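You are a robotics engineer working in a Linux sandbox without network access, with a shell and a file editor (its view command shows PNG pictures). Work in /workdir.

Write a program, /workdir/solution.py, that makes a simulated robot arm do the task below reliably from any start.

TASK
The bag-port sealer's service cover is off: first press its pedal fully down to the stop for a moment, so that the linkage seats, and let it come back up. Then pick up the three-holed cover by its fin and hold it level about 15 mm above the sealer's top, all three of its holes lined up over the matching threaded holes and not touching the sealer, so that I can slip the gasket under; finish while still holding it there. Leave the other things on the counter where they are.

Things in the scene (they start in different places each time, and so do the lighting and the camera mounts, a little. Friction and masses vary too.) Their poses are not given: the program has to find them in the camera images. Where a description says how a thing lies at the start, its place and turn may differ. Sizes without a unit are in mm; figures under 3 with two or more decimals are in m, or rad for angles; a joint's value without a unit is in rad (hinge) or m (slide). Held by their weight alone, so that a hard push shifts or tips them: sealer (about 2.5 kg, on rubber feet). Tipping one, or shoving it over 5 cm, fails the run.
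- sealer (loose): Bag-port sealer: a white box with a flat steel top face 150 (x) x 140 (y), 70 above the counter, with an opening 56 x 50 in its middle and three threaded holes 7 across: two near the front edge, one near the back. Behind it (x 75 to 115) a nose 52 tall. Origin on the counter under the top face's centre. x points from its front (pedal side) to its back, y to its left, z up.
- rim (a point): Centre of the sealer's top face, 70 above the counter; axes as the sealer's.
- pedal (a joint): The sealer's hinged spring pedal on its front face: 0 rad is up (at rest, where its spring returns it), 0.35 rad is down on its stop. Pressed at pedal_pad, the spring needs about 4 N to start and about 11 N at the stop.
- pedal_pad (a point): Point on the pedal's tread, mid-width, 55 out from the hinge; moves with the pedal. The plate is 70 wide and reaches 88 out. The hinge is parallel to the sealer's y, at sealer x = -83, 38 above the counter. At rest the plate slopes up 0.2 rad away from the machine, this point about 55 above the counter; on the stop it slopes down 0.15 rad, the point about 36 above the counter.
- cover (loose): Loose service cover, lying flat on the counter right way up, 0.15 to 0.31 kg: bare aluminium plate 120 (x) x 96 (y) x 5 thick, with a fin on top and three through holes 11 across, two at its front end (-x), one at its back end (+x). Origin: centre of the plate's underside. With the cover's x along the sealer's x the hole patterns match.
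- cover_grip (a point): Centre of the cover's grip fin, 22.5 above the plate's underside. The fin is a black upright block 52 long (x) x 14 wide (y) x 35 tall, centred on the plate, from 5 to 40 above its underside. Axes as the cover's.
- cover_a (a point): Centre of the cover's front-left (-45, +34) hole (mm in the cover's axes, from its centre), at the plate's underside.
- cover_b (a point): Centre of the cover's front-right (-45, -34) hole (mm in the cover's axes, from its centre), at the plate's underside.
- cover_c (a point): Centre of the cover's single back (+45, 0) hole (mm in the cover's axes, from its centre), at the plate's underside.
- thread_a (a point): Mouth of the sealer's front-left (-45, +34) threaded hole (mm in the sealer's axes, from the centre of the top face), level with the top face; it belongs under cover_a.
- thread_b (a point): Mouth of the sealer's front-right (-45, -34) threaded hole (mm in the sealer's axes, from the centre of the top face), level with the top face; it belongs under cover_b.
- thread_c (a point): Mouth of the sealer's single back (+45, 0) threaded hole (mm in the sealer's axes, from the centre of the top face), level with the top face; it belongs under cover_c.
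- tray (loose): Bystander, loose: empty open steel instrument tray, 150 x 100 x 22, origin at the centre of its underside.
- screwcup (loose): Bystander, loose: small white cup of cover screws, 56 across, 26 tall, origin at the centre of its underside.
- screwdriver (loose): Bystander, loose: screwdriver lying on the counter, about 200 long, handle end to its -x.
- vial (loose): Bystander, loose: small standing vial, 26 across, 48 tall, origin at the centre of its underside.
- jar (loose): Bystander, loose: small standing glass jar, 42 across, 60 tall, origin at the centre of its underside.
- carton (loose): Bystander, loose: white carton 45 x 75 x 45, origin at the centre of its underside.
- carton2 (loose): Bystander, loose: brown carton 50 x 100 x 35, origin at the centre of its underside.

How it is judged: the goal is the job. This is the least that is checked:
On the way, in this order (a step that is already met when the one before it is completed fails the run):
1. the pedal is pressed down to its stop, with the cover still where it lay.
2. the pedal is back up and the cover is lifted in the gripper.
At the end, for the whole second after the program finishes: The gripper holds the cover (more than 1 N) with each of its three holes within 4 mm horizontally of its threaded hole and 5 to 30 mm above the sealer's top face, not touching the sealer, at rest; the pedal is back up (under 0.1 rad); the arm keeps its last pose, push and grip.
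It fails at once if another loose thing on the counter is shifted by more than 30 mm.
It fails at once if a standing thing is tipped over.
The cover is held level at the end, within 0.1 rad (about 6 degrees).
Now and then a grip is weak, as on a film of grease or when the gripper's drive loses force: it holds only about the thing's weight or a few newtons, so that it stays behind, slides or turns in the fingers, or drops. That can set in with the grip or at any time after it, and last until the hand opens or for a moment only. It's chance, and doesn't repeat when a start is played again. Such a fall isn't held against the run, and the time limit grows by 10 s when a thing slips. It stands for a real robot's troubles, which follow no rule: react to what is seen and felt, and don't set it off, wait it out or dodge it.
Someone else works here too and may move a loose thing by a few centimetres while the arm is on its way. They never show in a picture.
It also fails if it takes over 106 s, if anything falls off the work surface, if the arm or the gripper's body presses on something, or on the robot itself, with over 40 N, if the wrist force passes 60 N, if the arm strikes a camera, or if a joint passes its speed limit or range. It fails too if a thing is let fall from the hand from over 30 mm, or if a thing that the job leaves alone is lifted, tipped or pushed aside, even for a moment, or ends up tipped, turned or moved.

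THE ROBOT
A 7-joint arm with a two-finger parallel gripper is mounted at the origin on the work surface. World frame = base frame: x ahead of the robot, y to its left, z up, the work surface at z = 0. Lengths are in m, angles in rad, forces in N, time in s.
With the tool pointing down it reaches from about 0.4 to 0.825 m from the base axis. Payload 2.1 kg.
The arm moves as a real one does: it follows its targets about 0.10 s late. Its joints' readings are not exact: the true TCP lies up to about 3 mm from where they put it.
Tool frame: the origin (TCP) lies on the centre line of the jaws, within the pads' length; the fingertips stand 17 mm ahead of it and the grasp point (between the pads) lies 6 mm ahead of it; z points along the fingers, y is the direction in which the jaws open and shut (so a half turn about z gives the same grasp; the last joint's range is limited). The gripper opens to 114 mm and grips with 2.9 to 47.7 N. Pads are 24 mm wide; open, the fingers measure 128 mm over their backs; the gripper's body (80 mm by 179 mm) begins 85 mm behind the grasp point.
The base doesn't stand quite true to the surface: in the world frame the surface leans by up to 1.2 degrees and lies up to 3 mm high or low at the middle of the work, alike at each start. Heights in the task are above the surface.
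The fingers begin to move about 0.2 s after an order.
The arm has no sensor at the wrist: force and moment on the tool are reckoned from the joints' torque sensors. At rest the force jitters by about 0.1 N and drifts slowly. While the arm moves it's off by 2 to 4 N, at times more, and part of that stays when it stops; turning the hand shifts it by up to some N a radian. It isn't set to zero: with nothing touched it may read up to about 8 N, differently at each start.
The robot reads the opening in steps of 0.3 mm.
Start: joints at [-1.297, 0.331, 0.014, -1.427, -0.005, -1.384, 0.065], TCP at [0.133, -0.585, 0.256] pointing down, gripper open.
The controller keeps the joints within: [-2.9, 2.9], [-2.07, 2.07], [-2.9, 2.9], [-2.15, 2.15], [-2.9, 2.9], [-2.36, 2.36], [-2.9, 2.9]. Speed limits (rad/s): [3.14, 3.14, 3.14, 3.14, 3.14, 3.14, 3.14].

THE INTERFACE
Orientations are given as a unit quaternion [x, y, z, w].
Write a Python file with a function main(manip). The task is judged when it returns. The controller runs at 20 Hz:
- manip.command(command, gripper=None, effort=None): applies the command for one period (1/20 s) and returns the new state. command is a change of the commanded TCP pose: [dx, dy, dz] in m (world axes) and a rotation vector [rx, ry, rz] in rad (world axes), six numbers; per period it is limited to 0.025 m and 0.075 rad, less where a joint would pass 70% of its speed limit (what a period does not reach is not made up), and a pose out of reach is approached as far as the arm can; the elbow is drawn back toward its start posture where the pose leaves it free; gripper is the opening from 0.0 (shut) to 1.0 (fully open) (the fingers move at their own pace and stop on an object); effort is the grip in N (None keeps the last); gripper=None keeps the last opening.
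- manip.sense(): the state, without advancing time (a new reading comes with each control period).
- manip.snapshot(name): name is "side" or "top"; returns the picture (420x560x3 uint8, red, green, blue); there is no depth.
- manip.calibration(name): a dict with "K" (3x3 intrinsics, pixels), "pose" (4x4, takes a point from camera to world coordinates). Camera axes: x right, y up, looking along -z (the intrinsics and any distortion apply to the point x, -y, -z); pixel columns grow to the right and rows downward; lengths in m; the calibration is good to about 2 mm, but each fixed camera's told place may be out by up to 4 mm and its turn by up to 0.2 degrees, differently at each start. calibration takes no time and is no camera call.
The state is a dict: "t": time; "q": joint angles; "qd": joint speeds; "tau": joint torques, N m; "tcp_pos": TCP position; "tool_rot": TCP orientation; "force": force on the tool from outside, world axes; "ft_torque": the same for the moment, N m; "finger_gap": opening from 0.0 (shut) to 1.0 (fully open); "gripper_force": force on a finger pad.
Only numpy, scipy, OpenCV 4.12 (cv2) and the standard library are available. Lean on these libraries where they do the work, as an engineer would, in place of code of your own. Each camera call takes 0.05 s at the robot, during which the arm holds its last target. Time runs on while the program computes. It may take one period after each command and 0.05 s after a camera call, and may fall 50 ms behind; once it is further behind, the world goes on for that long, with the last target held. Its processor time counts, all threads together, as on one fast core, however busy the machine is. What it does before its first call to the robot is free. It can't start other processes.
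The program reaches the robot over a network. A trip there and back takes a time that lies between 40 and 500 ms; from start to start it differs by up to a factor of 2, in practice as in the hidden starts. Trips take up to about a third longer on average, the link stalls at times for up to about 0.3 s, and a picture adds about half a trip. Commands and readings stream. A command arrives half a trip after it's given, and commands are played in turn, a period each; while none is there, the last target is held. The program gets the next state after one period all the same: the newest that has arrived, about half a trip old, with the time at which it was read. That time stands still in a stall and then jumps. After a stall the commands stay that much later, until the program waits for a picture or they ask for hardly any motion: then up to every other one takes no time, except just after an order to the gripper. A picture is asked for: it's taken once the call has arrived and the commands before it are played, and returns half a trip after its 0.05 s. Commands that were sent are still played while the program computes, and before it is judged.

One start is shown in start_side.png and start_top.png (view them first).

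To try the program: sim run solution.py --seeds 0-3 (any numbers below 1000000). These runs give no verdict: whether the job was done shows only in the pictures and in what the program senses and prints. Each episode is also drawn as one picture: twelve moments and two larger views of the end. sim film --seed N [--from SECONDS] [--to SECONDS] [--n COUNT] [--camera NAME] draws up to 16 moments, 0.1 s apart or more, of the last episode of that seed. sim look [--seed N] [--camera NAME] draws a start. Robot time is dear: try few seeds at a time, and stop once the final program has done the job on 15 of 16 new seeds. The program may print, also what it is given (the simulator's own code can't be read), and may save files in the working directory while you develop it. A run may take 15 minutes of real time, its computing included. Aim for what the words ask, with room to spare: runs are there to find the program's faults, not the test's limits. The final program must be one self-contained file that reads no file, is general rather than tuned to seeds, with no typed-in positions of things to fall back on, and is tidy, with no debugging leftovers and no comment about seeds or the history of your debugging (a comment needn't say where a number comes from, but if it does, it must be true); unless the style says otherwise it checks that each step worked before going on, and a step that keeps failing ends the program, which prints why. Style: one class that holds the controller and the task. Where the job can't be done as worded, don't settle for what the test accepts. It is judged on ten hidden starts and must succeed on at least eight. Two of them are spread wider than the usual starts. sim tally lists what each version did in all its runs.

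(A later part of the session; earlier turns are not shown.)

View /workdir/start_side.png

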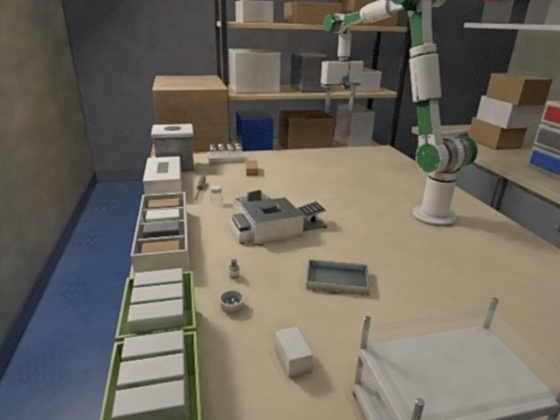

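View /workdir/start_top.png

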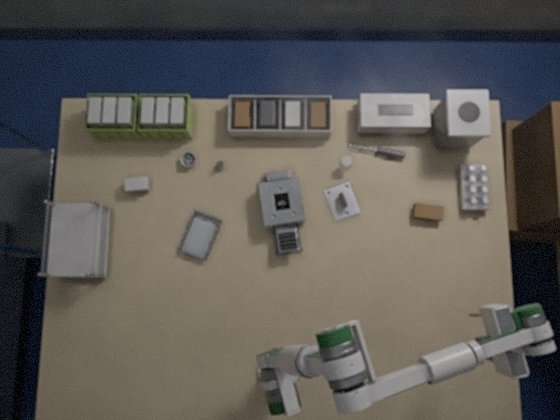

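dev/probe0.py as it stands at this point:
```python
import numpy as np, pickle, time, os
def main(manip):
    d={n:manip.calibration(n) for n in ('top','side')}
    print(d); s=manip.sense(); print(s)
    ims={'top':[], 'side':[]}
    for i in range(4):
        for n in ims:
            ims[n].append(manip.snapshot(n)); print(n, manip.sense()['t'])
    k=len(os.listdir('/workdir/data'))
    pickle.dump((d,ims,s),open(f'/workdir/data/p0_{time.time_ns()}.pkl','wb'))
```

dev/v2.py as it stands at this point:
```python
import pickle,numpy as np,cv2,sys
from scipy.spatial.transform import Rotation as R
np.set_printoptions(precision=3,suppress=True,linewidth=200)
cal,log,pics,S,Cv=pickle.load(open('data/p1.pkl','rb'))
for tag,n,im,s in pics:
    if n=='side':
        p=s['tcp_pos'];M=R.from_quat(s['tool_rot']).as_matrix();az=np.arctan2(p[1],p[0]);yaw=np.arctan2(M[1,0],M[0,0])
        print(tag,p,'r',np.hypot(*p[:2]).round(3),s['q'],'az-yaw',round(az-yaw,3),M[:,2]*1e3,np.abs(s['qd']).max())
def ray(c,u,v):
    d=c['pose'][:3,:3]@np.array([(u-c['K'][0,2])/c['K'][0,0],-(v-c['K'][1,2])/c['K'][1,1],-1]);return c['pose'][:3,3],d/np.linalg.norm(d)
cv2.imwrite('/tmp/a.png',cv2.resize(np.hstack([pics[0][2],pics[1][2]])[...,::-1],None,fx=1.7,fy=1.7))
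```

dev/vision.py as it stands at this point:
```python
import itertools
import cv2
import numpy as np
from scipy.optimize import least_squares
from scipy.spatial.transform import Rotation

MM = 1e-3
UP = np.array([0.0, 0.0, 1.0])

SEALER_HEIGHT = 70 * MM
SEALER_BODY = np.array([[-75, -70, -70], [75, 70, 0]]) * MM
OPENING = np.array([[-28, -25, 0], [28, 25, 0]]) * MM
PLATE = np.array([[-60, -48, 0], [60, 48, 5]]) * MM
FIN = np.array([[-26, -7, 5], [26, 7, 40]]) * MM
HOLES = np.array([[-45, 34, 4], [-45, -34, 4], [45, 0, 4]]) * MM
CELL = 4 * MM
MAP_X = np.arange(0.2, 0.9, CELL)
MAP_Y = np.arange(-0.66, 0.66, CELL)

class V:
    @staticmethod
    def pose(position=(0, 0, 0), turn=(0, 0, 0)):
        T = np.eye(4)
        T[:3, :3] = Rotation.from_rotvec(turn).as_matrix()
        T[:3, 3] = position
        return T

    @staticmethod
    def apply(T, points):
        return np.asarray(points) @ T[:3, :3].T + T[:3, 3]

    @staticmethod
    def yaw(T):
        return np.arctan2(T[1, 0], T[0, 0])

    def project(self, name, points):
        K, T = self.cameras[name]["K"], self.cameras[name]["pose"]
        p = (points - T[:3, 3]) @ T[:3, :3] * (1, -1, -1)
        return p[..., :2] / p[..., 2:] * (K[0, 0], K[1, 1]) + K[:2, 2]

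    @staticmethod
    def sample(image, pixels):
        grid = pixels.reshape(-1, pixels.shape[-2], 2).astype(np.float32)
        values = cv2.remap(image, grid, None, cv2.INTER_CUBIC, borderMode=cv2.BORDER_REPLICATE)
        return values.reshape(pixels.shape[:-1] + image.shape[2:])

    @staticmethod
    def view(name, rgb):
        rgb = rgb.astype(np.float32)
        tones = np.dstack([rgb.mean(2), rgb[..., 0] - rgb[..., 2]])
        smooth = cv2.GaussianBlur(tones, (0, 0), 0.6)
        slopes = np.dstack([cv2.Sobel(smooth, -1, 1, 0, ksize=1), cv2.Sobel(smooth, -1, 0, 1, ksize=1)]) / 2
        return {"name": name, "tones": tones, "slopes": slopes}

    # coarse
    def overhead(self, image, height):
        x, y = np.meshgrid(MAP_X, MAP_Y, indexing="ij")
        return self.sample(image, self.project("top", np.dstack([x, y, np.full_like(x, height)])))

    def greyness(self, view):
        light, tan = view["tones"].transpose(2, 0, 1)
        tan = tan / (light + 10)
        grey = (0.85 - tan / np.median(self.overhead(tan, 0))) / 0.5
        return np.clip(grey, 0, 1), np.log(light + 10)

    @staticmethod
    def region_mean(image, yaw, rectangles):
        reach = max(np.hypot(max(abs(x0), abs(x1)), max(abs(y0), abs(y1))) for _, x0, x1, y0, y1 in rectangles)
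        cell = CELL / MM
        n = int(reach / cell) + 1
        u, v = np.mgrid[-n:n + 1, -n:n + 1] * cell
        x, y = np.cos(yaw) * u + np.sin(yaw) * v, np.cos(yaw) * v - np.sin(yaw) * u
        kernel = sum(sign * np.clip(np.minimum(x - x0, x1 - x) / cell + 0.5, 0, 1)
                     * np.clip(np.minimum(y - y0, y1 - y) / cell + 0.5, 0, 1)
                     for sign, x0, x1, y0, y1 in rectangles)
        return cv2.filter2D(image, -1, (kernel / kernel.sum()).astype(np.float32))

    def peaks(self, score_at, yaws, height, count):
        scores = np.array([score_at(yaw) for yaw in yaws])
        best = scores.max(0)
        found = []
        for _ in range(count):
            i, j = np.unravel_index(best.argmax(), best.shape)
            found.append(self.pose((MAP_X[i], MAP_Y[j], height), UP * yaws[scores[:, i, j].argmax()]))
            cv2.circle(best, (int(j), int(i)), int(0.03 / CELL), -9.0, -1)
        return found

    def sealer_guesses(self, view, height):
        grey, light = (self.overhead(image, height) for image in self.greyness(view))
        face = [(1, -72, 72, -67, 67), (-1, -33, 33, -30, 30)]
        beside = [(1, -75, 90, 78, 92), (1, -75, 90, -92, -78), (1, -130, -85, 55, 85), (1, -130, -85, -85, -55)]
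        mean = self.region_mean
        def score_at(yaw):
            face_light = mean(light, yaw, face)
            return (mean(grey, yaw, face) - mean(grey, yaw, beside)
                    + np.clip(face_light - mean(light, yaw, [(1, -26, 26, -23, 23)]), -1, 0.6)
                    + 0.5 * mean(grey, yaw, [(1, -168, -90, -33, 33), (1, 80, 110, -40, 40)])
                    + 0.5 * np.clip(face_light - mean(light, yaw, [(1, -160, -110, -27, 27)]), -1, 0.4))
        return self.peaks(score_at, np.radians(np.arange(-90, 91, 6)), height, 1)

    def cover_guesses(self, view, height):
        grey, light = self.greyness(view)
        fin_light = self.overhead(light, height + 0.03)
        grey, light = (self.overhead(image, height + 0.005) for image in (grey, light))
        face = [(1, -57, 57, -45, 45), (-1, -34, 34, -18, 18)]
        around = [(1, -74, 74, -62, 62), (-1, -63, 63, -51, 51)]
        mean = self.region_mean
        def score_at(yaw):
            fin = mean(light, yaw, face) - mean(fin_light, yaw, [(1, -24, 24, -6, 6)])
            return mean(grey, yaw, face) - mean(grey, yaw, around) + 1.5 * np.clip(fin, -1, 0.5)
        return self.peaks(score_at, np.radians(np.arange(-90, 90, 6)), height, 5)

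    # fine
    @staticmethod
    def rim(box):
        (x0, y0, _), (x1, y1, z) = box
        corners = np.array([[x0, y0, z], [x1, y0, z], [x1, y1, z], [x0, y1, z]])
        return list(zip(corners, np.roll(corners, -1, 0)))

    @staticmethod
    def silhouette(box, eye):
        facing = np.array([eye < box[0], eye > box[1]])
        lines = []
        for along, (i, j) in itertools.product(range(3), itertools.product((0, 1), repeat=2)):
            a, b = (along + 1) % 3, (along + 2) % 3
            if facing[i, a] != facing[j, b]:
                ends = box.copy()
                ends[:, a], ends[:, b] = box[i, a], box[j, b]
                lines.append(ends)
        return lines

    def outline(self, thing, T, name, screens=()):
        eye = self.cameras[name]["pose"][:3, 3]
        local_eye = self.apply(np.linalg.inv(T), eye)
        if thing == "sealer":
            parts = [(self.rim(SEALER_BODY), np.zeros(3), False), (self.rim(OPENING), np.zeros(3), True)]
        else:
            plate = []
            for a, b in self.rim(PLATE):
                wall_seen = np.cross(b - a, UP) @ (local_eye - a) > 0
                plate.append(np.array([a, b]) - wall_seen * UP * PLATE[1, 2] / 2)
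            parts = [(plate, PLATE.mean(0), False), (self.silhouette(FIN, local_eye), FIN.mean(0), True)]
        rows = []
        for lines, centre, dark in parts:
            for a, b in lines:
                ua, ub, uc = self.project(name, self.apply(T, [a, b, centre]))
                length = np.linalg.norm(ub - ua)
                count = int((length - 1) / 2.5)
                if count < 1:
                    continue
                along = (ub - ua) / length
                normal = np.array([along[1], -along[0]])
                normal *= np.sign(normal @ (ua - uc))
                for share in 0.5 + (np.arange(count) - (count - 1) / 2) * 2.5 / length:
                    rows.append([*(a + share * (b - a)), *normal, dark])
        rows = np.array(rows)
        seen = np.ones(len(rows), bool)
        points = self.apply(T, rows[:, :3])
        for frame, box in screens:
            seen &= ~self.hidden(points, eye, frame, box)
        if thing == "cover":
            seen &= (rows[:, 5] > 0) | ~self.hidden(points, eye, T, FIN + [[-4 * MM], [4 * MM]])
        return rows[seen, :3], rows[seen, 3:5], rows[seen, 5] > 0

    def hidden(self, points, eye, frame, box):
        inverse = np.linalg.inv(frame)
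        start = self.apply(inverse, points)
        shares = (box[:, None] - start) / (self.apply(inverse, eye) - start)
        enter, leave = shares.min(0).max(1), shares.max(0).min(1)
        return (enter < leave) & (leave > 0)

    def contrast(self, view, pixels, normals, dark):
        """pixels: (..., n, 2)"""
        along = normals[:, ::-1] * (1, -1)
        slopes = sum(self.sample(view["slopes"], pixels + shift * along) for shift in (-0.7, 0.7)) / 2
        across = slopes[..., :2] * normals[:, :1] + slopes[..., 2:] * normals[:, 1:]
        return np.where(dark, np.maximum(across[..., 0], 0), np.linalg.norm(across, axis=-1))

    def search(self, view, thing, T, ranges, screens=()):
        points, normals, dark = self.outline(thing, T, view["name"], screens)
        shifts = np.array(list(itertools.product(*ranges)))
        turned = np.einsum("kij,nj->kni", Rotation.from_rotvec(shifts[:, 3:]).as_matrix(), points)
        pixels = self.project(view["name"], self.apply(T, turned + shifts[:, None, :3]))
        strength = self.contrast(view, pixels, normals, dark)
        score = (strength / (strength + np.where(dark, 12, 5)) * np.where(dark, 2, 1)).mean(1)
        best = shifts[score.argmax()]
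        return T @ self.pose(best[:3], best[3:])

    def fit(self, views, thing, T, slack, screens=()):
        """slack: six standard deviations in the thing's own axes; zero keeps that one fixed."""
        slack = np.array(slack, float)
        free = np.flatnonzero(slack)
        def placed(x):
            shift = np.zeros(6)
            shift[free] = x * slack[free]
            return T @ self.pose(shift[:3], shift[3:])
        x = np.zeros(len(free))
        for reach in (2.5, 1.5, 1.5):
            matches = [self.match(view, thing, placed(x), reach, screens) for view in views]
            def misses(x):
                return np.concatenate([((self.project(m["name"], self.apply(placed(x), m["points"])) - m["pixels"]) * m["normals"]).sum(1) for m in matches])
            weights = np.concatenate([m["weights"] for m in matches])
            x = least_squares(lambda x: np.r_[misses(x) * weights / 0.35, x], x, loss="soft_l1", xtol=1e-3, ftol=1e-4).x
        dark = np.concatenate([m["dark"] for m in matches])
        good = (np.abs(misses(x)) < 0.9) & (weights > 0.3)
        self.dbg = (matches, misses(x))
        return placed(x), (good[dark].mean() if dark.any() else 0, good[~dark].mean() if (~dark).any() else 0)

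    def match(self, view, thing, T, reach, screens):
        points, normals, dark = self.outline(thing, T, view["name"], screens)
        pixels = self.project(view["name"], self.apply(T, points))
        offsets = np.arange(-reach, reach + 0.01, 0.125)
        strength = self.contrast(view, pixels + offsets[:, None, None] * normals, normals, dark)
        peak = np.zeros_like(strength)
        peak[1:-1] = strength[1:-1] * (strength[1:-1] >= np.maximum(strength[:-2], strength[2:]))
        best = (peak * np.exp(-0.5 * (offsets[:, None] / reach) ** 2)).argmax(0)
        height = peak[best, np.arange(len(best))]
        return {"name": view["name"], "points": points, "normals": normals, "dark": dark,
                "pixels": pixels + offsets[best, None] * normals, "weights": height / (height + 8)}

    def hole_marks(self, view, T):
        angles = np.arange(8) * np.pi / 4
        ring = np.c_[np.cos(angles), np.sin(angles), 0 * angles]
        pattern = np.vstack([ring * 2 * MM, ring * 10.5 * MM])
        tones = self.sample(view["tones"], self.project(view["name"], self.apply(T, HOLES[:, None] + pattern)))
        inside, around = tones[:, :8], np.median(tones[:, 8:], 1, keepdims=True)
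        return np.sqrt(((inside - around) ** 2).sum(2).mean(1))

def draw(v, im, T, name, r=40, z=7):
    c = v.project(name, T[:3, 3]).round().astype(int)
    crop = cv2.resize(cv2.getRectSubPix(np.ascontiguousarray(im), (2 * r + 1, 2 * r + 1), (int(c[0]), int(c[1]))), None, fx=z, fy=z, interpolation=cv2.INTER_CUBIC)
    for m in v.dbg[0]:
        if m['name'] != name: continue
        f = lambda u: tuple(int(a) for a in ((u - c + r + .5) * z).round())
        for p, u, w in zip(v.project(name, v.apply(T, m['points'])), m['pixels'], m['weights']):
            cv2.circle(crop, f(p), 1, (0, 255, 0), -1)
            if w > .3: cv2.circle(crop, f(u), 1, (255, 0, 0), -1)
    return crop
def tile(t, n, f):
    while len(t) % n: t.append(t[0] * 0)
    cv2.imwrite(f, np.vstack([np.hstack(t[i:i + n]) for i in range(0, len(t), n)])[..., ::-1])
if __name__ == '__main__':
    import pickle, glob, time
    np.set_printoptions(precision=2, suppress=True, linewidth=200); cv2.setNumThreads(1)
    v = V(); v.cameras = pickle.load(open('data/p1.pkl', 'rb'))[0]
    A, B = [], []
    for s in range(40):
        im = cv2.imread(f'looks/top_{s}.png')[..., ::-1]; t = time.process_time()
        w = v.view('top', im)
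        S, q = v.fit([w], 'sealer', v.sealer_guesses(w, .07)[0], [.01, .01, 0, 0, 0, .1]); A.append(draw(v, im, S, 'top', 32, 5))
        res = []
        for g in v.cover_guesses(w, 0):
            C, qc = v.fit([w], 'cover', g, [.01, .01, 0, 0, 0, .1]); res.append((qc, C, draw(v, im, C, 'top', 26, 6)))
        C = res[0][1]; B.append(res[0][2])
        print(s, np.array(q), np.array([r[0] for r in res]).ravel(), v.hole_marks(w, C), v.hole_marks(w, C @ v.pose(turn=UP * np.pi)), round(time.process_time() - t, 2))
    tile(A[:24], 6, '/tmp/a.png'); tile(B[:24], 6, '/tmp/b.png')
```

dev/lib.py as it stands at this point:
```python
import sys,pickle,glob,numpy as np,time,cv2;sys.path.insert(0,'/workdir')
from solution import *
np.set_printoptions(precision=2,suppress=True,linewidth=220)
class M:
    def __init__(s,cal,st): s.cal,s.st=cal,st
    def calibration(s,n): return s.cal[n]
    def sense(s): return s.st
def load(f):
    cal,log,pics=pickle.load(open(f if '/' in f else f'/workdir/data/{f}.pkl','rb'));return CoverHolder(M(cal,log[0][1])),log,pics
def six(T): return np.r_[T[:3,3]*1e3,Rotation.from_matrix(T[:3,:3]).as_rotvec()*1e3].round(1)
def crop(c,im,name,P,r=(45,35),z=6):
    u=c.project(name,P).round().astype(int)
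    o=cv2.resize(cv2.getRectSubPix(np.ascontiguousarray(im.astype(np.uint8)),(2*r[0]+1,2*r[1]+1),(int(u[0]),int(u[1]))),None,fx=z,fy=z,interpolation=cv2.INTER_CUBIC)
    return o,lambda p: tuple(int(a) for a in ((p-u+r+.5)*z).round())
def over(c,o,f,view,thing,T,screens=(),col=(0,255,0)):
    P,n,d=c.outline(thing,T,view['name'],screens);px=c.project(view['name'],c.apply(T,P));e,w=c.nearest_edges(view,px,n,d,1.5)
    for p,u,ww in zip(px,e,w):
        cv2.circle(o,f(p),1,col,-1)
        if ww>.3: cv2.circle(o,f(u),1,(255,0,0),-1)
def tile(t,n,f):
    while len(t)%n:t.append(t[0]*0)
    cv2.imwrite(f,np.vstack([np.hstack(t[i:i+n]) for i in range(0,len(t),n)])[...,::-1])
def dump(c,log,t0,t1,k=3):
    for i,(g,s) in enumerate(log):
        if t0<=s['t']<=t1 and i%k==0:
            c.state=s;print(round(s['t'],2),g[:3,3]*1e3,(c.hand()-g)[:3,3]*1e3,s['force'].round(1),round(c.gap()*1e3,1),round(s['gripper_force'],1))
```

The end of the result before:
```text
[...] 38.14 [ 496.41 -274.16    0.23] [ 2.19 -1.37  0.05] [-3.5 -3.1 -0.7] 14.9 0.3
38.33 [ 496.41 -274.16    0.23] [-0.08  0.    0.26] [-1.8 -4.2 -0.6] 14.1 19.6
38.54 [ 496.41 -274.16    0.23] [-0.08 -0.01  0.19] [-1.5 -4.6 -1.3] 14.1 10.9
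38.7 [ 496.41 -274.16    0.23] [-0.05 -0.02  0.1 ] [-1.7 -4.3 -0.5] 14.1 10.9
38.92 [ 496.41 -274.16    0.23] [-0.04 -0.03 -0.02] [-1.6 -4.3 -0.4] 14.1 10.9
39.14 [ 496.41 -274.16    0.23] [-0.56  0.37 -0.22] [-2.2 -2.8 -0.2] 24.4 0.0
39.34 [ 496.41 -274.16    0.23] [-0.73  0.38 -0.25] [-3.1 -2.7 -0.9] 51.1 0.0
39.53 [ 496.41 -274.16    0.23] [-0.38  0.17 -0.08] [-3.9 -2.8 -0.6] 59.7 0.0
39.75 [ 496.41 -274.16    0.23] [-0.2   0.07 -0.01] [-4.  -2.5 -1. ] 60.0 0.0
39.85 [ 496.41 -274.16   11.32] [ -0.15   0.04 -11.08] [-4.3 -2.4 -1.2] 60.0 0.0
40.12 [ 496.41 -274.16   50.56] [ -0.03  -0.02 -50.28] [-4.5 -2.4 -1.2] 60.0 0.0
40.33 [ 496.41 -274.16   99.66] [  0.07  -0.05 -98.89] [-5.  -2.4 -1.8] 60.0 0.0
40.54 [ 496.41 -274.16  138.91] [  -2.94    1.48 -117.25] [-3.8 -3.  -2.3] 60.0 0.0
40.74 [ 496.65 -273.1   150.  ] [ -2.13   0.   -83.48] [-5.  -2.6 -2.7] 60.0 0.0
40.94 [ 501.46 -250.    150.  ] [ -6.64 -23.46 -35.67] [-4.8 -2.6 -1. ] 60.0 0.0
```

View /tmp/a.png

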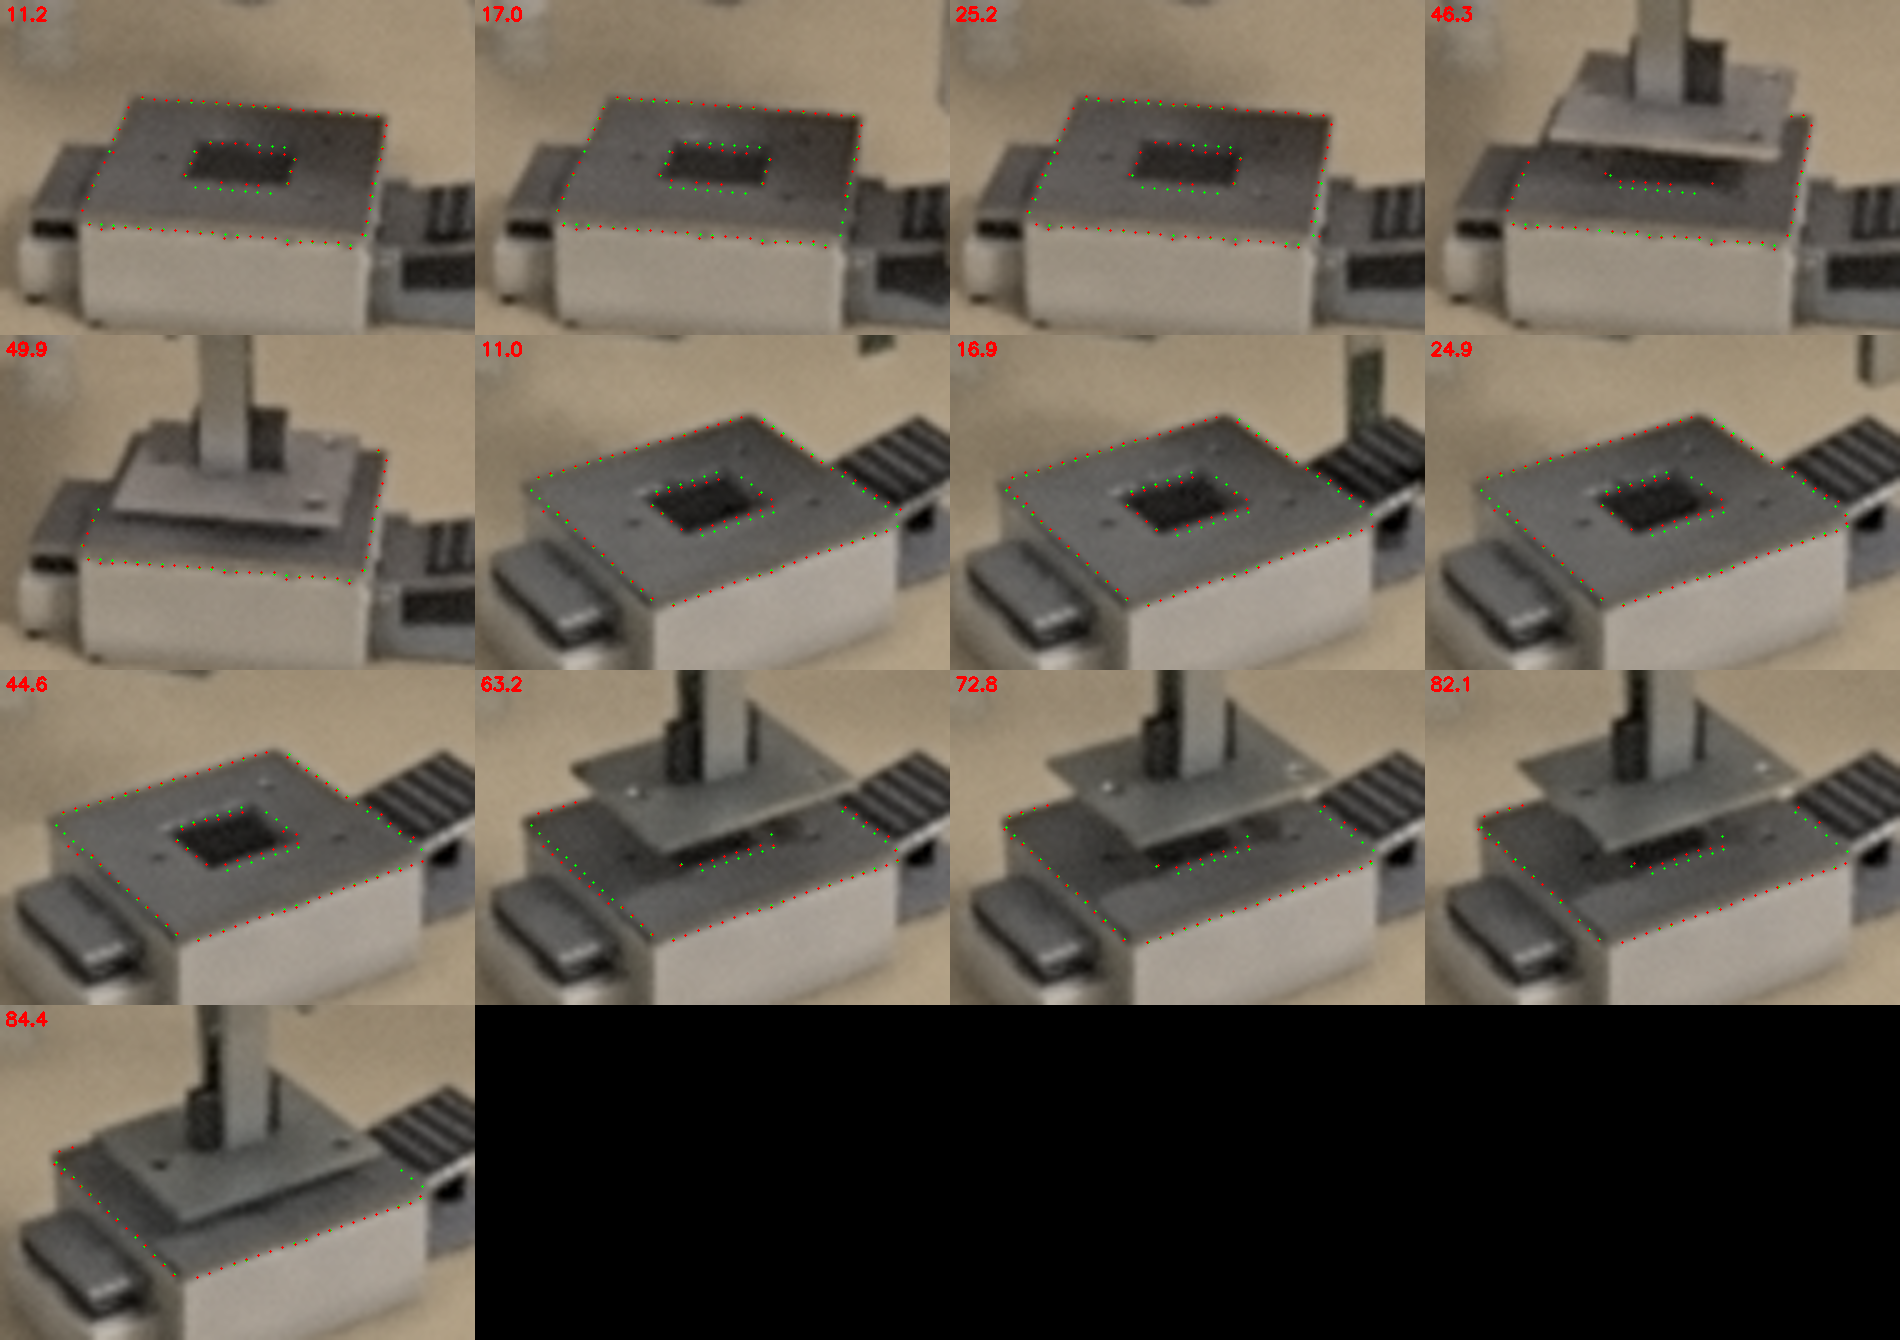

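```bash
cd /workdir; cat > dev/check.py <<'E'
from lib import *
t=[]
for f in sys.argv[1:]:
    c,log,pics=load(f)
    if [p['name'] for p in pics[-4:]]!=['top']*3+['side'] : print(f,'no check');continue
    ims=[p['im'] for p in pics[-4:-1]];top=c.view('top',ims)
    # sealer from the last clean top pictures; the cover from the check pictures, same camera
    S0=pics[-1]['poses']['sealer']
    k=[i for i,p in enumerate(pics[:-4]) if p['name']=='top']
    cands=[]
    for i in k:
        v=c.view('top',[pics[i]['im']]);S,q=c.fit(v,'sealer',S0,(.01,.01,0,0,0,.1));S,q=c.fit(v,'sealer',S,(.01,.01,0,0,0,.1));cands.append((q,S,i))
    q,S,i=[x for x in cands if x[0][0]>.7 and x[0][1]>.7][-1]
    sh=np.arange(-6,6.1,1)*MM
    C=c.search(top,'cover',S,(sh,sh,0,0,0,np.arange(-.04,.041,.01)));C,qc=c.fit(top,'cover',C,(.005,.005,0,0,0,.05))
    d=np.linalg.inv(S)@C
    print(f,'cover-sealer',six(d)[[0,1,5]],'worst hole',round(c.hole_distance(d,np.eye(4))*1e3,1),np.array(qc))
    im=np.mean(ims,0);o,ff=crop(c,im,'top',S[:3,3],(28,28),7);o=cv2.normalize(o,None,0,255,cv2.NORM_MINMAX)
    for p in c.project('top',c.apply(S,np.vstack([HOLES,c.rim(PLATE)[:,0]*(1,1,0)])+UP*.004)): cv2.drawMarker(o,ff(p),(0,255,0),0,7,1)
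    for p in c.project('top',c.apply(C,c.rim(PLATE)[:,0]*(1,1,.8))): cv2.circle(o,ff(p),1,(255,0,0),-1)
    cv2.putText(o,f,(5,20),0,.5,(255,0,0),1);t.append(o)
tile(t,min(4,len(t)),'/tmp/a.png')
E
python3 dev/check.py r_27176_a r_25679_a
cat > dev/v6.py <<'E'
from lib import *
t=[]
for f in sorted(glob.glob('data/p0*')):
    cal,ims,st=pickle.load(open(f,'rb'));c=CoverHolder(M(cal,st));top=c.view('top',ims['top']);side=c.view('side',ims['side']);c.locate_sealer(top,side)
    S=c.references['sealer'][1];o,ff=crop(c,np.mean(ims['side'],0),'side',S[:3,3]-UP*.015,(42,30),11);t.append(o)
tile(t,2,'/tmp/b.png')
E
python3 dev/v6.py
```

View /tmp/a.png

View /tmp/b.png

```text
r_27176_a cover-sealer [ 0.2  1.6 -7. ] worst hole 2.0 [0.83 1.  ]
r_25679_a cover-sealer [  2.4   0.2 -14. ] worst hole 3.0 [0.92 1.  ]
```

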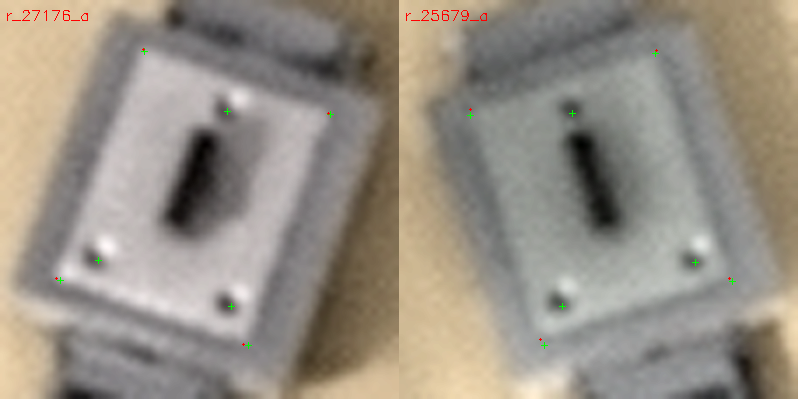

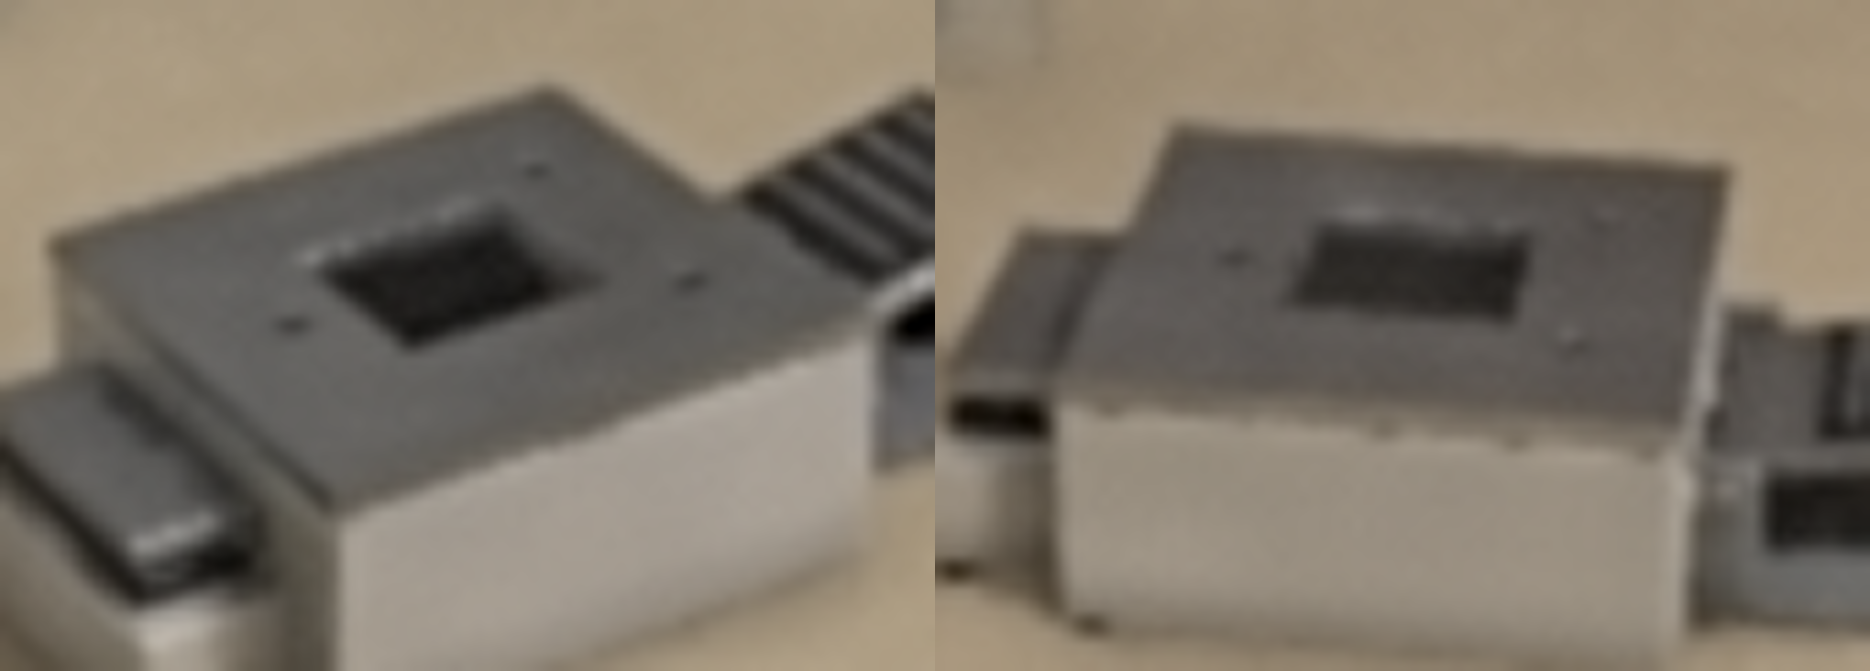

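```bash
cd /workdir; cat > dev/probe0.py <<'E'
import numpy as np, pickle
def main(manip):
    d={n:manip.calibration(n) for n in ('top','side')}
    s=manip.sense()
    ims={'top':[manip.snapshot('top') for i in range(2)], 'side':[manip.snapshot('side')]}
    f=f"p0_{d['top']['pose'][0,3]*1e5:.0f}";print(f)
    pickle.dump((d,ims,s),open(f'/workdir/data/{f}.pkl','wb'))
E
sim run dev/probe0.py --seeds 2-19 | grep -E "seed|p0" | paste - - | cut -c1-80
cat > dev/v7.py <<'E'
from lib import *
t=[];res={}
def lines(eye):
    L={}
    for nm,box in(('rim',SEALER_BODY),('open',OPENING)):
        for k,l in zip(('far','back','near','front'),CoverHolder.rim(box)): L[nm+'_'+k]=l
    for k,(x,y) in dict(v_nearback=(75,70),v_nearfront=(-75,70),v_farback=(75,-70)).items(): L[k]=np.array([[x,y,-12],[x,y,-55]])*MM
    return L
for f in sorted(glob.glob('data/p0*')):
    cal,ims,st=pickle.load(open(f,'rb'));c=CoverHolder(M(cal,st));top=c.view('top',ims['top']);side=c.view('side',ims['side']);c.locate_sealer(top,side)
    S=c.references['sealer'][1];o,ff=crop(c,np.mean(ims['side'],0),'side',S[:3,3]-UP*.02,(38,28),5);t.append(o)
    cv2.putText(o,f"{c.yaw(S):.2f}",(5,20),0,.6,(255,0,0),1)
tile(t,5,'/tmp/b.png')
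E
python3 dev/v7.py
```

View /tmp/b.png

```text
seed 2: ran (2.92 s)	    p0_26648
seed 3: ran (2.97 s)	    p0_27974
seed 4: ran (3.48 s)	    p0_25745
seed 5: ran (2.6 s)	    p0_26568
seed 6: ran (2.74 s)	    p0_29374
seed 7: ran (3.54 s)	    p0_25405
seed 8: ran (3.64 s)	    p0_28773
seed 9: ran (3.46 s)	    p0_26486
seed 10: ran (3.41 s)	    p0_29244
seed 11: ran (3.5 s)	    p0_26383
seed 12: ran (2.98 s)	    p0_27638
seed 13: ran (3.49 s)	    p0_29008
seed 14: ran (2.57 s)	    p0_28719
seed 15: ran (2.73 s)	    p0_26209
seed 16: ran (3.31 s)	    p0_26813
seed 17: ran (2.63 s)	    p0_29489
seed 18: ran (3.45 s)	    p0_27587
seed 19: ran (3.25 s)	    p0_28833
```

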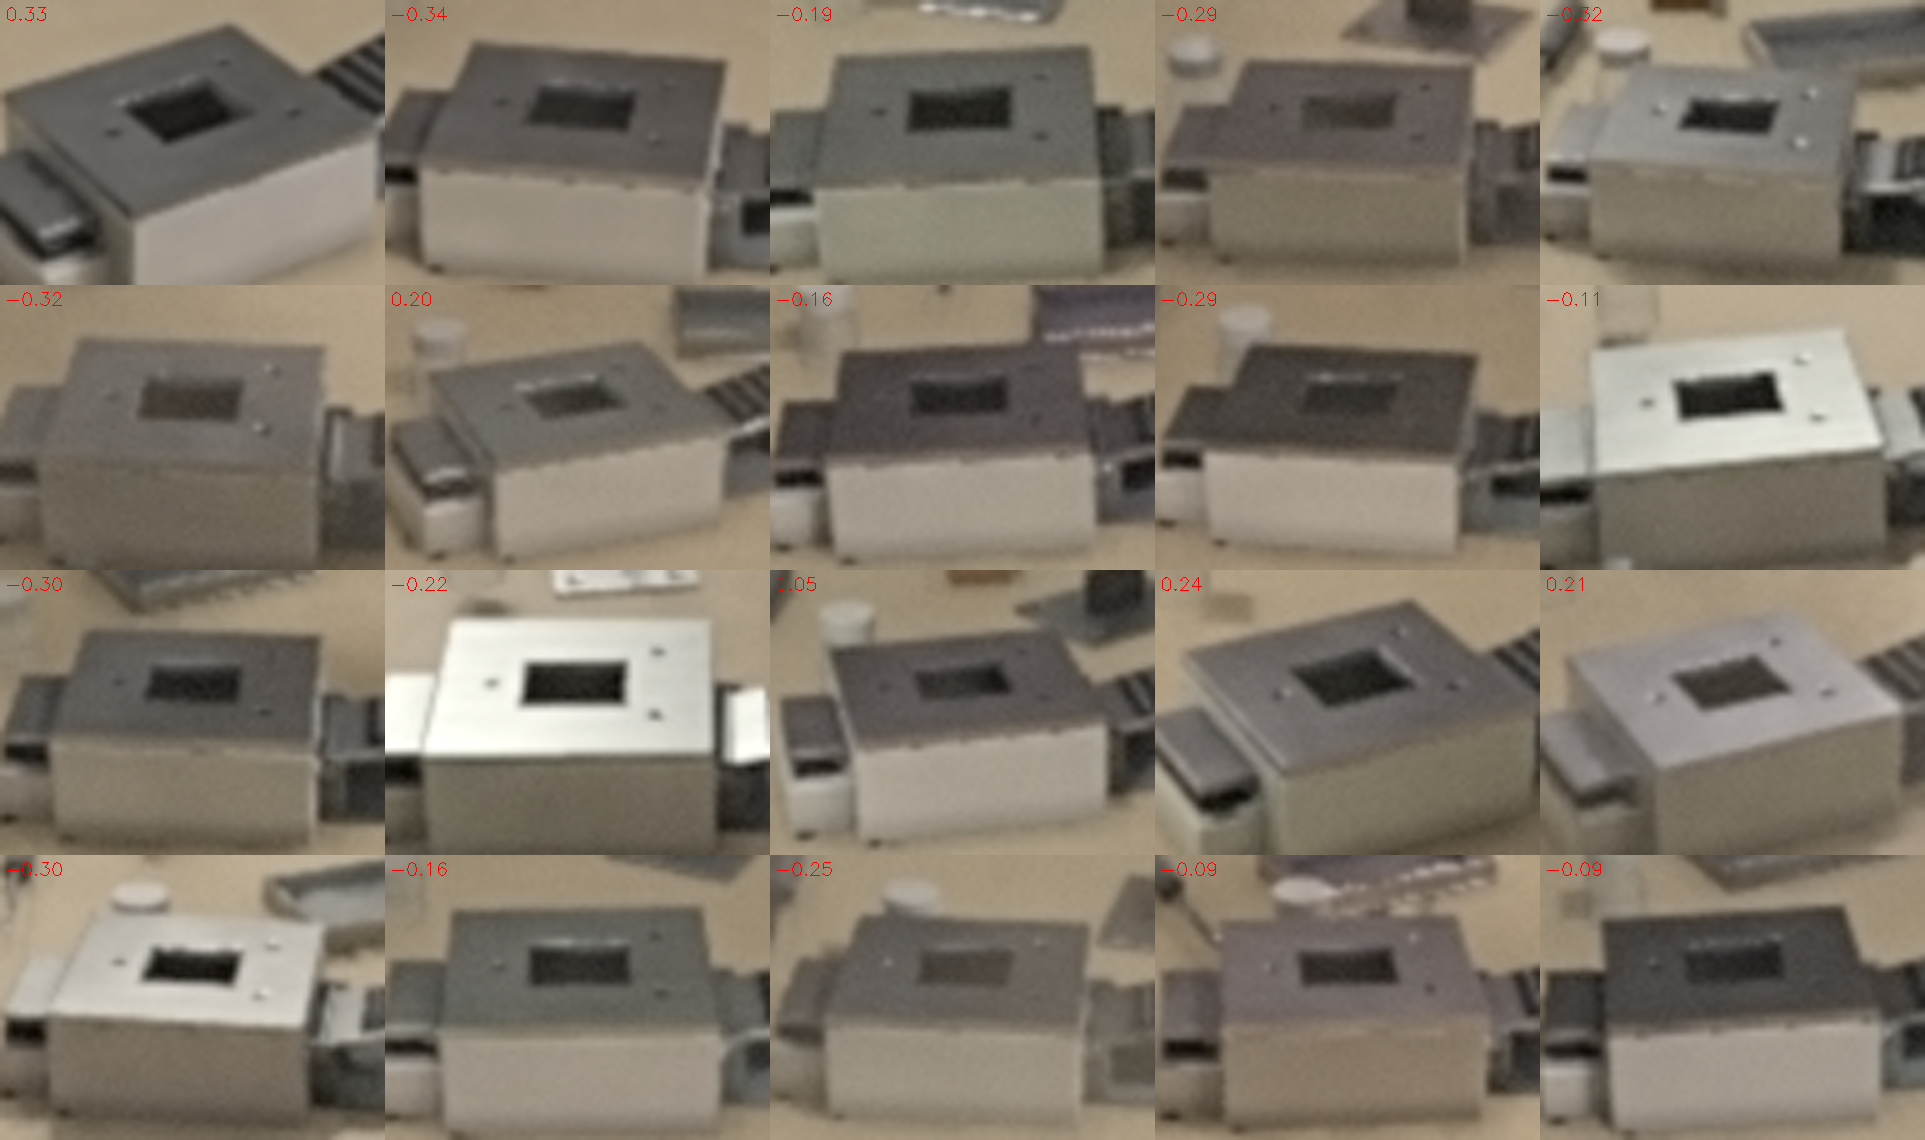

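```bash
cd /workdir; cat > dev/v8.py <<'E'
from lib import *
from scipy.optimize import least_squares
def lines(eye):
    L={}
    for nm,box,sg in(('rim',SEALER_BODY,1),('open',OPENING,-1)):
        for k,l in zip(('far','back','near','front'),CoverHolder.rim(box)):
            L[nm+'_'+k]=(l,sg*np.cross(l[1]-l[0],UP)@(eye-l[0])>0,nm=='open')
    for k,(x,y) in dict(v_nearback=(75,70),v_nearfront=(-75,70)).items(): L[k]=(np.array([[x,y,-10],[x,y,-58]])*MM,False,False)
    return L
for name in ('side','top'):
  print(name);first=True;allr=[]
  for f in sorted(glob.glob('data/p0*')):
    cal,ims,st=pickle.load(open(f,'rb'));c=CoverHolder(M(cal,st));top=c.view('top',ims['top']);side=c.view('side',ims['side']);c.locate_sealer(top,side)
    v=side if name=='side' else top
    S0=c.references['sealer'][1] if name=='side' else c.poses['sealer'];S=S0.copy();S[:3,:3]=c.poses['sealer'][:3,:3]
    L=lines(c.apply(np.linalg.inv(S),cal[name]['pose'][:3,3]))
    if name=='top': L={k:x for k,x in L.items() if k[0]!='v'}
    for it in range(3):
        D=[]
        for k,(l,wall,dark) in L.items():
            P=l[0]+np.linspace(.12,.88,12)[:,None]*(l[1]-l[0])-wall*UP*.003
            px=c.project(name,c.apply(S,P));d=px[-1]-px[0];n=d[::-1]*(1,-1)/np.linalg.norm(d);n*=np.sign(n@(px[0]-c.project(name,S[:3,3])))
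            N=np.tile(n,(12,1));e,w=c.nearest_edges(v,px,N,np.full(12,dark),2.)
            band=abs((c.project(name,c.apply(S,P[0]+UP*.003))-px[0])@n)*wall
            D.append((P,N,e,w/np.hypot(.3,band*1.5),band))
        pl=lambda x:S@c.pose((x[0],0,x[1]) if name=='side' else (x[0],x[1],0),x[2:]*(1 if name=='side' else np.array([0,0,5])))
        r=lambda x:[((e-c.project(name,c.apply(pl(x),P)))*N).sum(1) for P,N,e,w,b in D]
        x=least_squares(lambda x:np.r_[np.concatenate([a*d[3] for a,d in zip(r(x),D)]),x[2:]/.01],np.zeros(5),loss='soft_l1',x_scale=.001).x
        rr=r(x);S=pl(x)
    if first: print(' '*8,' '.join(f'{k:>12}' for k in L));first=False
    allr.append([np.median(a) for a in rr])
    print(f"{c.yaw(S):8.2f}",' '.join(f"{np.median(a):6.2f}({d[4]:.1f}) " for a,d in zip(rr,D)),six(np.linalg.inv(S0)@S)[[0,1,2]],six(np.linalg.inv(c.poses['sealer'])@S)[3:])
  print(np.mean(allr,0),np.std(allr,0))
E
python3 dev/v8.py
```

```text
side
              rim_far     rim_back     rim_near    rim_front     open_far    open_back    open_near   open_front   v_nearback  v_nearfront
    0.33  -0.13(0.0)   -1.12(0.7)    1.01(1.0)    0.34(0.0)   -0.32(0.9)   -0.14(0.0)    0.13(0.0)   -0.35(0.8)    0.01(0.0)   -0.35(0.0)  [ 4.2 -0.1  3.3] [ 30.6 -14.5  13.9]
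   -0.32   0.02(0.0)   -0.12(0.0)    1.14(1.0)   -0.25(0.1)   -0.06(1.0)   -0.19(0.3)    0.00(0.0)    0.01(0.0)    0.24(0.0)    0.26(0.0)  [-1.2 -0.1  3.4] [30.2 10.8 22.2]
   -0.19   0.00(0.0)   -0.54(0.0)    1.25(1.0)   -0.09(0.0)   -0.05(0.9)    0.20(0.2)   -0.12(0.0)    0.11(0.0)    0.14(0.0)    0.11(0.0)  [-0.2 -0.1  3.7] [27.3  9.6 -0.8]
   -0.27   0.01(0.0)   -0.14(0.0)   -0.20(0.9)    0.01(0.1)   -0.32(0.9)    0.18(0.2)    0.02(0.0)   -0.12(0.0)    0.30(0.0)    0.13(0.0)  [-0.1  0.   1.2] [31.7 -5.7 24.3]
   -0.31   0.04(0.0)   -0.24(0.0)   -0.53(0.9)    0.47(0.2)   -0.23(0.9)    0.34(0.3)    0.01(0.0)   -0.15(0.0)    0.33(0.0)    0.24(0.0)  [0.1 0.  1. ] [29.6 19.1 18.4]
   -0.30   0.02(0.0)   -0.20(0.0)   -1.11(1.0)   -0.01(0.0)   -0.06(0.9)    0.25(0.2)    0.00(0.0)   -0.01(0.0)    0.39(0.0)    0.22(0.0)  [0.1 0.  0.1] [23.2 -0.  25.2]
    0.20   0.03(0.0)   -1.37(0.5)    1.24(0.9)    0.13(0.0)   -0.35(0.8)    0.07(0.0)   -0.01(0.0)    0.13(0.6)    0.01(0.0)   -0.26(0.0)  [ 3.6 -0.1  3.6] [30.6  0.7  3.8]
   -0.14   0.01(0.0)   -0.30(0.0)    0.88(0.9)   -0.32(0.0)   -0.31(0.9)    0.26(0.1)   -0.06(0.0)    0.12(0.0)    0.01(0.0)   -0.00(0.0)  [-0.4 -0.   3.1] [28.8  7.2 14.9]
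   -0.28  -0.00(0.0)    0.01(0.0)    0.82(0.9)   -0.43(0.2)   -0.15(0.9)   -0.37(0.4)   -0.20(0.0)    0.07(0.0)   -0.23(0.0)   -0.02(0.0)  [-1.1 -0.   2.9] [27.4 15.9 10.8]
   -0.10   0.02(0.0)   -0.51(0.0)    0.02(1.0)   -0.24(0.0)    0.25(0.9)    0.12(0.0)    0.01(0.0)    0.14(0.2)    0.61(0.0)    0.51(0.0)  [0.4 0.  1.6] [27.4 -1.1 13.4]
   -0.26   0.09(0.0)    0.17(0.0)   -0.18(0.9)   -0.09(0.0)   -0.19(0.9)   -0.32(0.2)    0.06(0.0)   -0.13(0.0)    0.49(0.0)    0.24(0.0)  [-1.4  0.   1.3] [33.1 -3.9 37.4]
   -0.21   0.01(0.0)   -0.42(0.0)   -0.12(1.0)   -0.13(0.0)    0.01(0.9)    0.12(0.2)   -0.00(0.0)   -0.07(0.0)    0.52(0.0)    0.36(0.0)  [ 0.  -0.   1.3] [11.5  6.  19. ]
    0.05   0.01(0.0)   -0.15(0.2)    1.10(0.9)   -0.01(0.0)   -0.13(0.9)   -0.01(0.0)   -0.10(0.0)    0.07(0.4)    0.08(0.0)    0.12(0.0)  [ 1.2 -0.1  3.4] [23.4  7.6  0.3]
    0.21   0.04(0.0)    0.54(0.6)   -0.52(1.0)   -0.30(0.0)    0.69(0.9)   -0.18(0.0)    0.09(0.0)   -0.15(0.7)    0.48(0.0)    0.34(0.0)  [-1.9  0.   0.5] [ 35.7  -1.2 -37.8]
    0.19   0.14(0.0)   -0.89(0.5)   -0.50(0.9)   -0.19(0.0)    0.26(0.9)    0.05(0.0)    0.12(0.0)    0.50(0.7)    0.23(0.0)    0.13(0.0)  [1.1 0.  0.7] [ 25.2   2.  -11.9]
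   -0.30   0.01(0.0)   -0.68(0.0)    0.01(0.9)   -0.11(0.2)   -0.07(0.9)    0.35(0.4)    0.00(0.0)   -0.00(0.0)    0.52(0.0)    0.26(0.0)  [0.1 0.  1.4] [30.1 41.4 -1.8]
   -0.16   0.01(0.0)   -0.18(0.0)    1.13(1.0)   -0.13(0.0)   -0.24(0.9)    0.00(0.0)   -0.00(0.0)    0.06(0.1)   -0.13(0.0)   -0.12(0.0)  [-0.1 -0.   2.8] [28.5  9.1  7.7]
   -0.22   0.03(0.0)   -0.05(0.0)    0.75(0.9)   -0.13(0.0)    0.20(0.9)    0.01(0.2)   -0.01(0.0)    0.05(0.0)    0.14(0.0)    0.11(0.0)  [-1.2 -0.   2.6] [23.9  2.9 24.7]
   -0.08  -0.09(0.0)    0.00(0.0)   -0.62(1.0)    0.02(0.0)   -0.02(0.9)    0.14(0.0)    0.04(0.0)    0.25(0.2)    0.24(0.0)    0.19(0.0)  [0.2 0.  0.8] [32.  -5.1 12.6]
   -0.09   0.01(0.0)   -0.28(0.0)    0.93(1.0)   -0.35(0.0)   -0.13(0.9)    0.11(0.0)   -0.16(0.0)    0.20(0.2)   -0.01(0.0)    0.01(0.0)  [ 0.1 -0.1  3.1] [25.7 -2.7 10.6]
[ 0.01 -0.32  0.32 -0.09 -0.06  0.05 -0.01  0.04  0.22  0.12] [0.05 0.43 0.75 0.21 0.25 0.2  0.08 0.18 0.23 0.2 ]
top
              rim_far     rim_back     rim_near    rim_front     open_far    open_back    open_near   open_front
    0.31   0.01(0.0)   -0.37(0.0)   -0.13(0.0)    0.68(0.1)   -0.37(0.0)   -0.06(0.2)   -0.13(0.1)   -0.38(0.0)  [0.8 0.2 0. ] [0.  0.  1.2]
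   -0.34   0.63(0.1)   -0.11(0.0)    0.12(0.0)    0.37(0.1)   -0.44(0.0)   -0.38(0.2)   -0.12(0.1)   -0.50(0.0)  [0.6 0.5 0. ] [ 0.   0.  -2.4]
   -0.19   0.26(0.0)   -0.76(0.0)    0.23(0.0)    0.00(0.1)   -0.30(0.0)   -0.25(0.2)   -0.20(0.1)   -0.43(0.0)  [0.8 0.3 0. ] [ 0.   0.  -0.3]
   -0.28  -0.08(0.0)   -0.58(0.0)   -0.10(0.0)    0.13(0.1)   -0.15(0.0)   -0.07(0.2)   -0.10(0.0)   -0.36(0.0)  [ 0.9 -0.   0. ] [0.  0.  6.1]
   -0.32   0.13(0.0)   -1.07(0.0)    0.25(0.0)   -0.13(0.1)   -0.13(0.0)   -0.00(0.2)   -0.25(0.0)   -0.18(0.0)  [ 0.5 -0.   0. ] [ 0.  0. -0.]
   -0.32   0.61(0.1)   -0.43(0.0)    0.02(0.0)    0.01(0.1)   -0.37(0.0)   -0.14(0.2)   -0.12(0.1)   -0.38(0.0)  [0.6 0.1 0. ] [0.  0.  5.4]
    0.19  -0.11(0.0)   -0.75(0.0)   -0.63(0.0)   -0.32(0.1)   -0.74(0.1)   -0.25(0.2)   -0.19(0.0)   -0.38(0.0)  [0.5 0.4 0. ] [ 0.   0.  -0.7]
   -0.16  -0.12(0.0)   -0.77(0.0)   -0.19(0.0)    1.15(0.2)   -0.37(0.0)   -0.02(0.2)   -0.25(0.0)   -0.35(0.0)  [1.1 0.3 0. ] [ 0.   0.  -0.8]
   -0.29  -0.02(0.0)   -0.77(0.0)   -0.24(0.0)    0.00(0.2)   -0.51(0.0)   -0.20(0.2)   -0.25(0.0)   -0.24(0.0)  [0.9 0.3 0. ] [0.  0.  1.7]
   -0.11   0.12(0.0)   -1.13(0.0)    0.24(0.0)   -0.25(0.1)   -0.25(0.0)   -0.25(0.2)   -0.50(0.1)   -0.25(0.0)  [ 0.5 -0.1  0. ] [0.  0.  5.4]
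   -0.29  -0.12(0.0)   -0.13(0.0)   -0.25(0.0)    0.38(0.1)   -0.25(0.0)   -0.31(0.2)   -0.25(0.1)   -0.62(0.0)  [0.8 0.1 0. ] [0.  0.  6.1]
   -0.22  -0.57(0.1)   -0.88(0.0)    0.24(0.0)    0.01(0.1)   -0.12(0.0)   -0.13(0.2)   -0.88(0.1)   -0.25(0.0)  [ 0.9 -0.3  0. ] [0.  0.  7.6]
    0.05   0.13(0.0)   -1.06(0.0)   -0.13(0.0)    0.07(0.1)   -0.69(0.1)   -0.13(0.2)   -0.25(0.0)   -0.25(0.0)  [0.7 0.3 0. ] [0.  0.  3.8]
    0.25  -0.12(0.0)   -0.63(0.0)    0.11(0.0)    0.00(0.1)   -0.24(0.0)   -0.19(0.2)   -0.51(0.0)   -0.37(0.0)  [ 0.6 -0.1  0. ] [0.  0.  1.1]
    0.20   0.13(0.0)   -0.37(0.0)    0.00(0.0)    0.00(0.1)   -0.25(0.0)   -0.25(0.2)   -0.25(0.0)   -0.50(0.0)  [0.5 0.  0. ] [ 0.   0.  -6.2]
   -0.30  -0.07(0.0)   -1.06(0.0)    0.12(0.0)   -0.38(0.1)   -0.25(0.0)   -0.12(0.2)   -0.63(0.1)   -0.13(0.0)  [ 0.3 -0.1  0. ] [ 0.   0.  -0.4]
   -0.17   0.24(0.0)   -0.76(0.0)   -0.06(0.0)   -0.23(0.1)   -0.38(0.0)   -0.01(0.2)   -0.12(0.1)   -0.11(0.0)  [0.5 0.3 0. ] [ 0.   0.  -0.6]
   -0.25  -0.13(0.0)   -0.13(0.0)   -0.13(0.0)    0.44(0.1)   -0.18(0.0)   -0.25(0.2)   -0.13(0.0)   -0.50(0.0)  [0.8 0.1 0. ] [ 0.   0.  -0.5]
   -0.08  -0.01(0.0)    0.00(0.0)   -0.05(0.0)    0.44(0.1)   -0.01(0.0)   -0.37(0.2)   -0.05(0.0)   -0.38(0.0)  [ 0.9 -0.   0. ] [0.  0.  6.2]
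   -0.10  -0.19(0.0)   -0.44(0.0)   -0.37(0.0)    0.81(0.1)   -0.25(0.0)    0.12(0.2)   -0.00(0.0)   -0.13(0.0)  [0.2 0.3 0. ] [0.  0.  2.4]
[ 0.04 -0.61 -0.05  0.16 -0.31 -0.16 -0.26 -0.33] [0.26 0.34 0.22 0.39 0.18 0.13 0.21 0.14]
```

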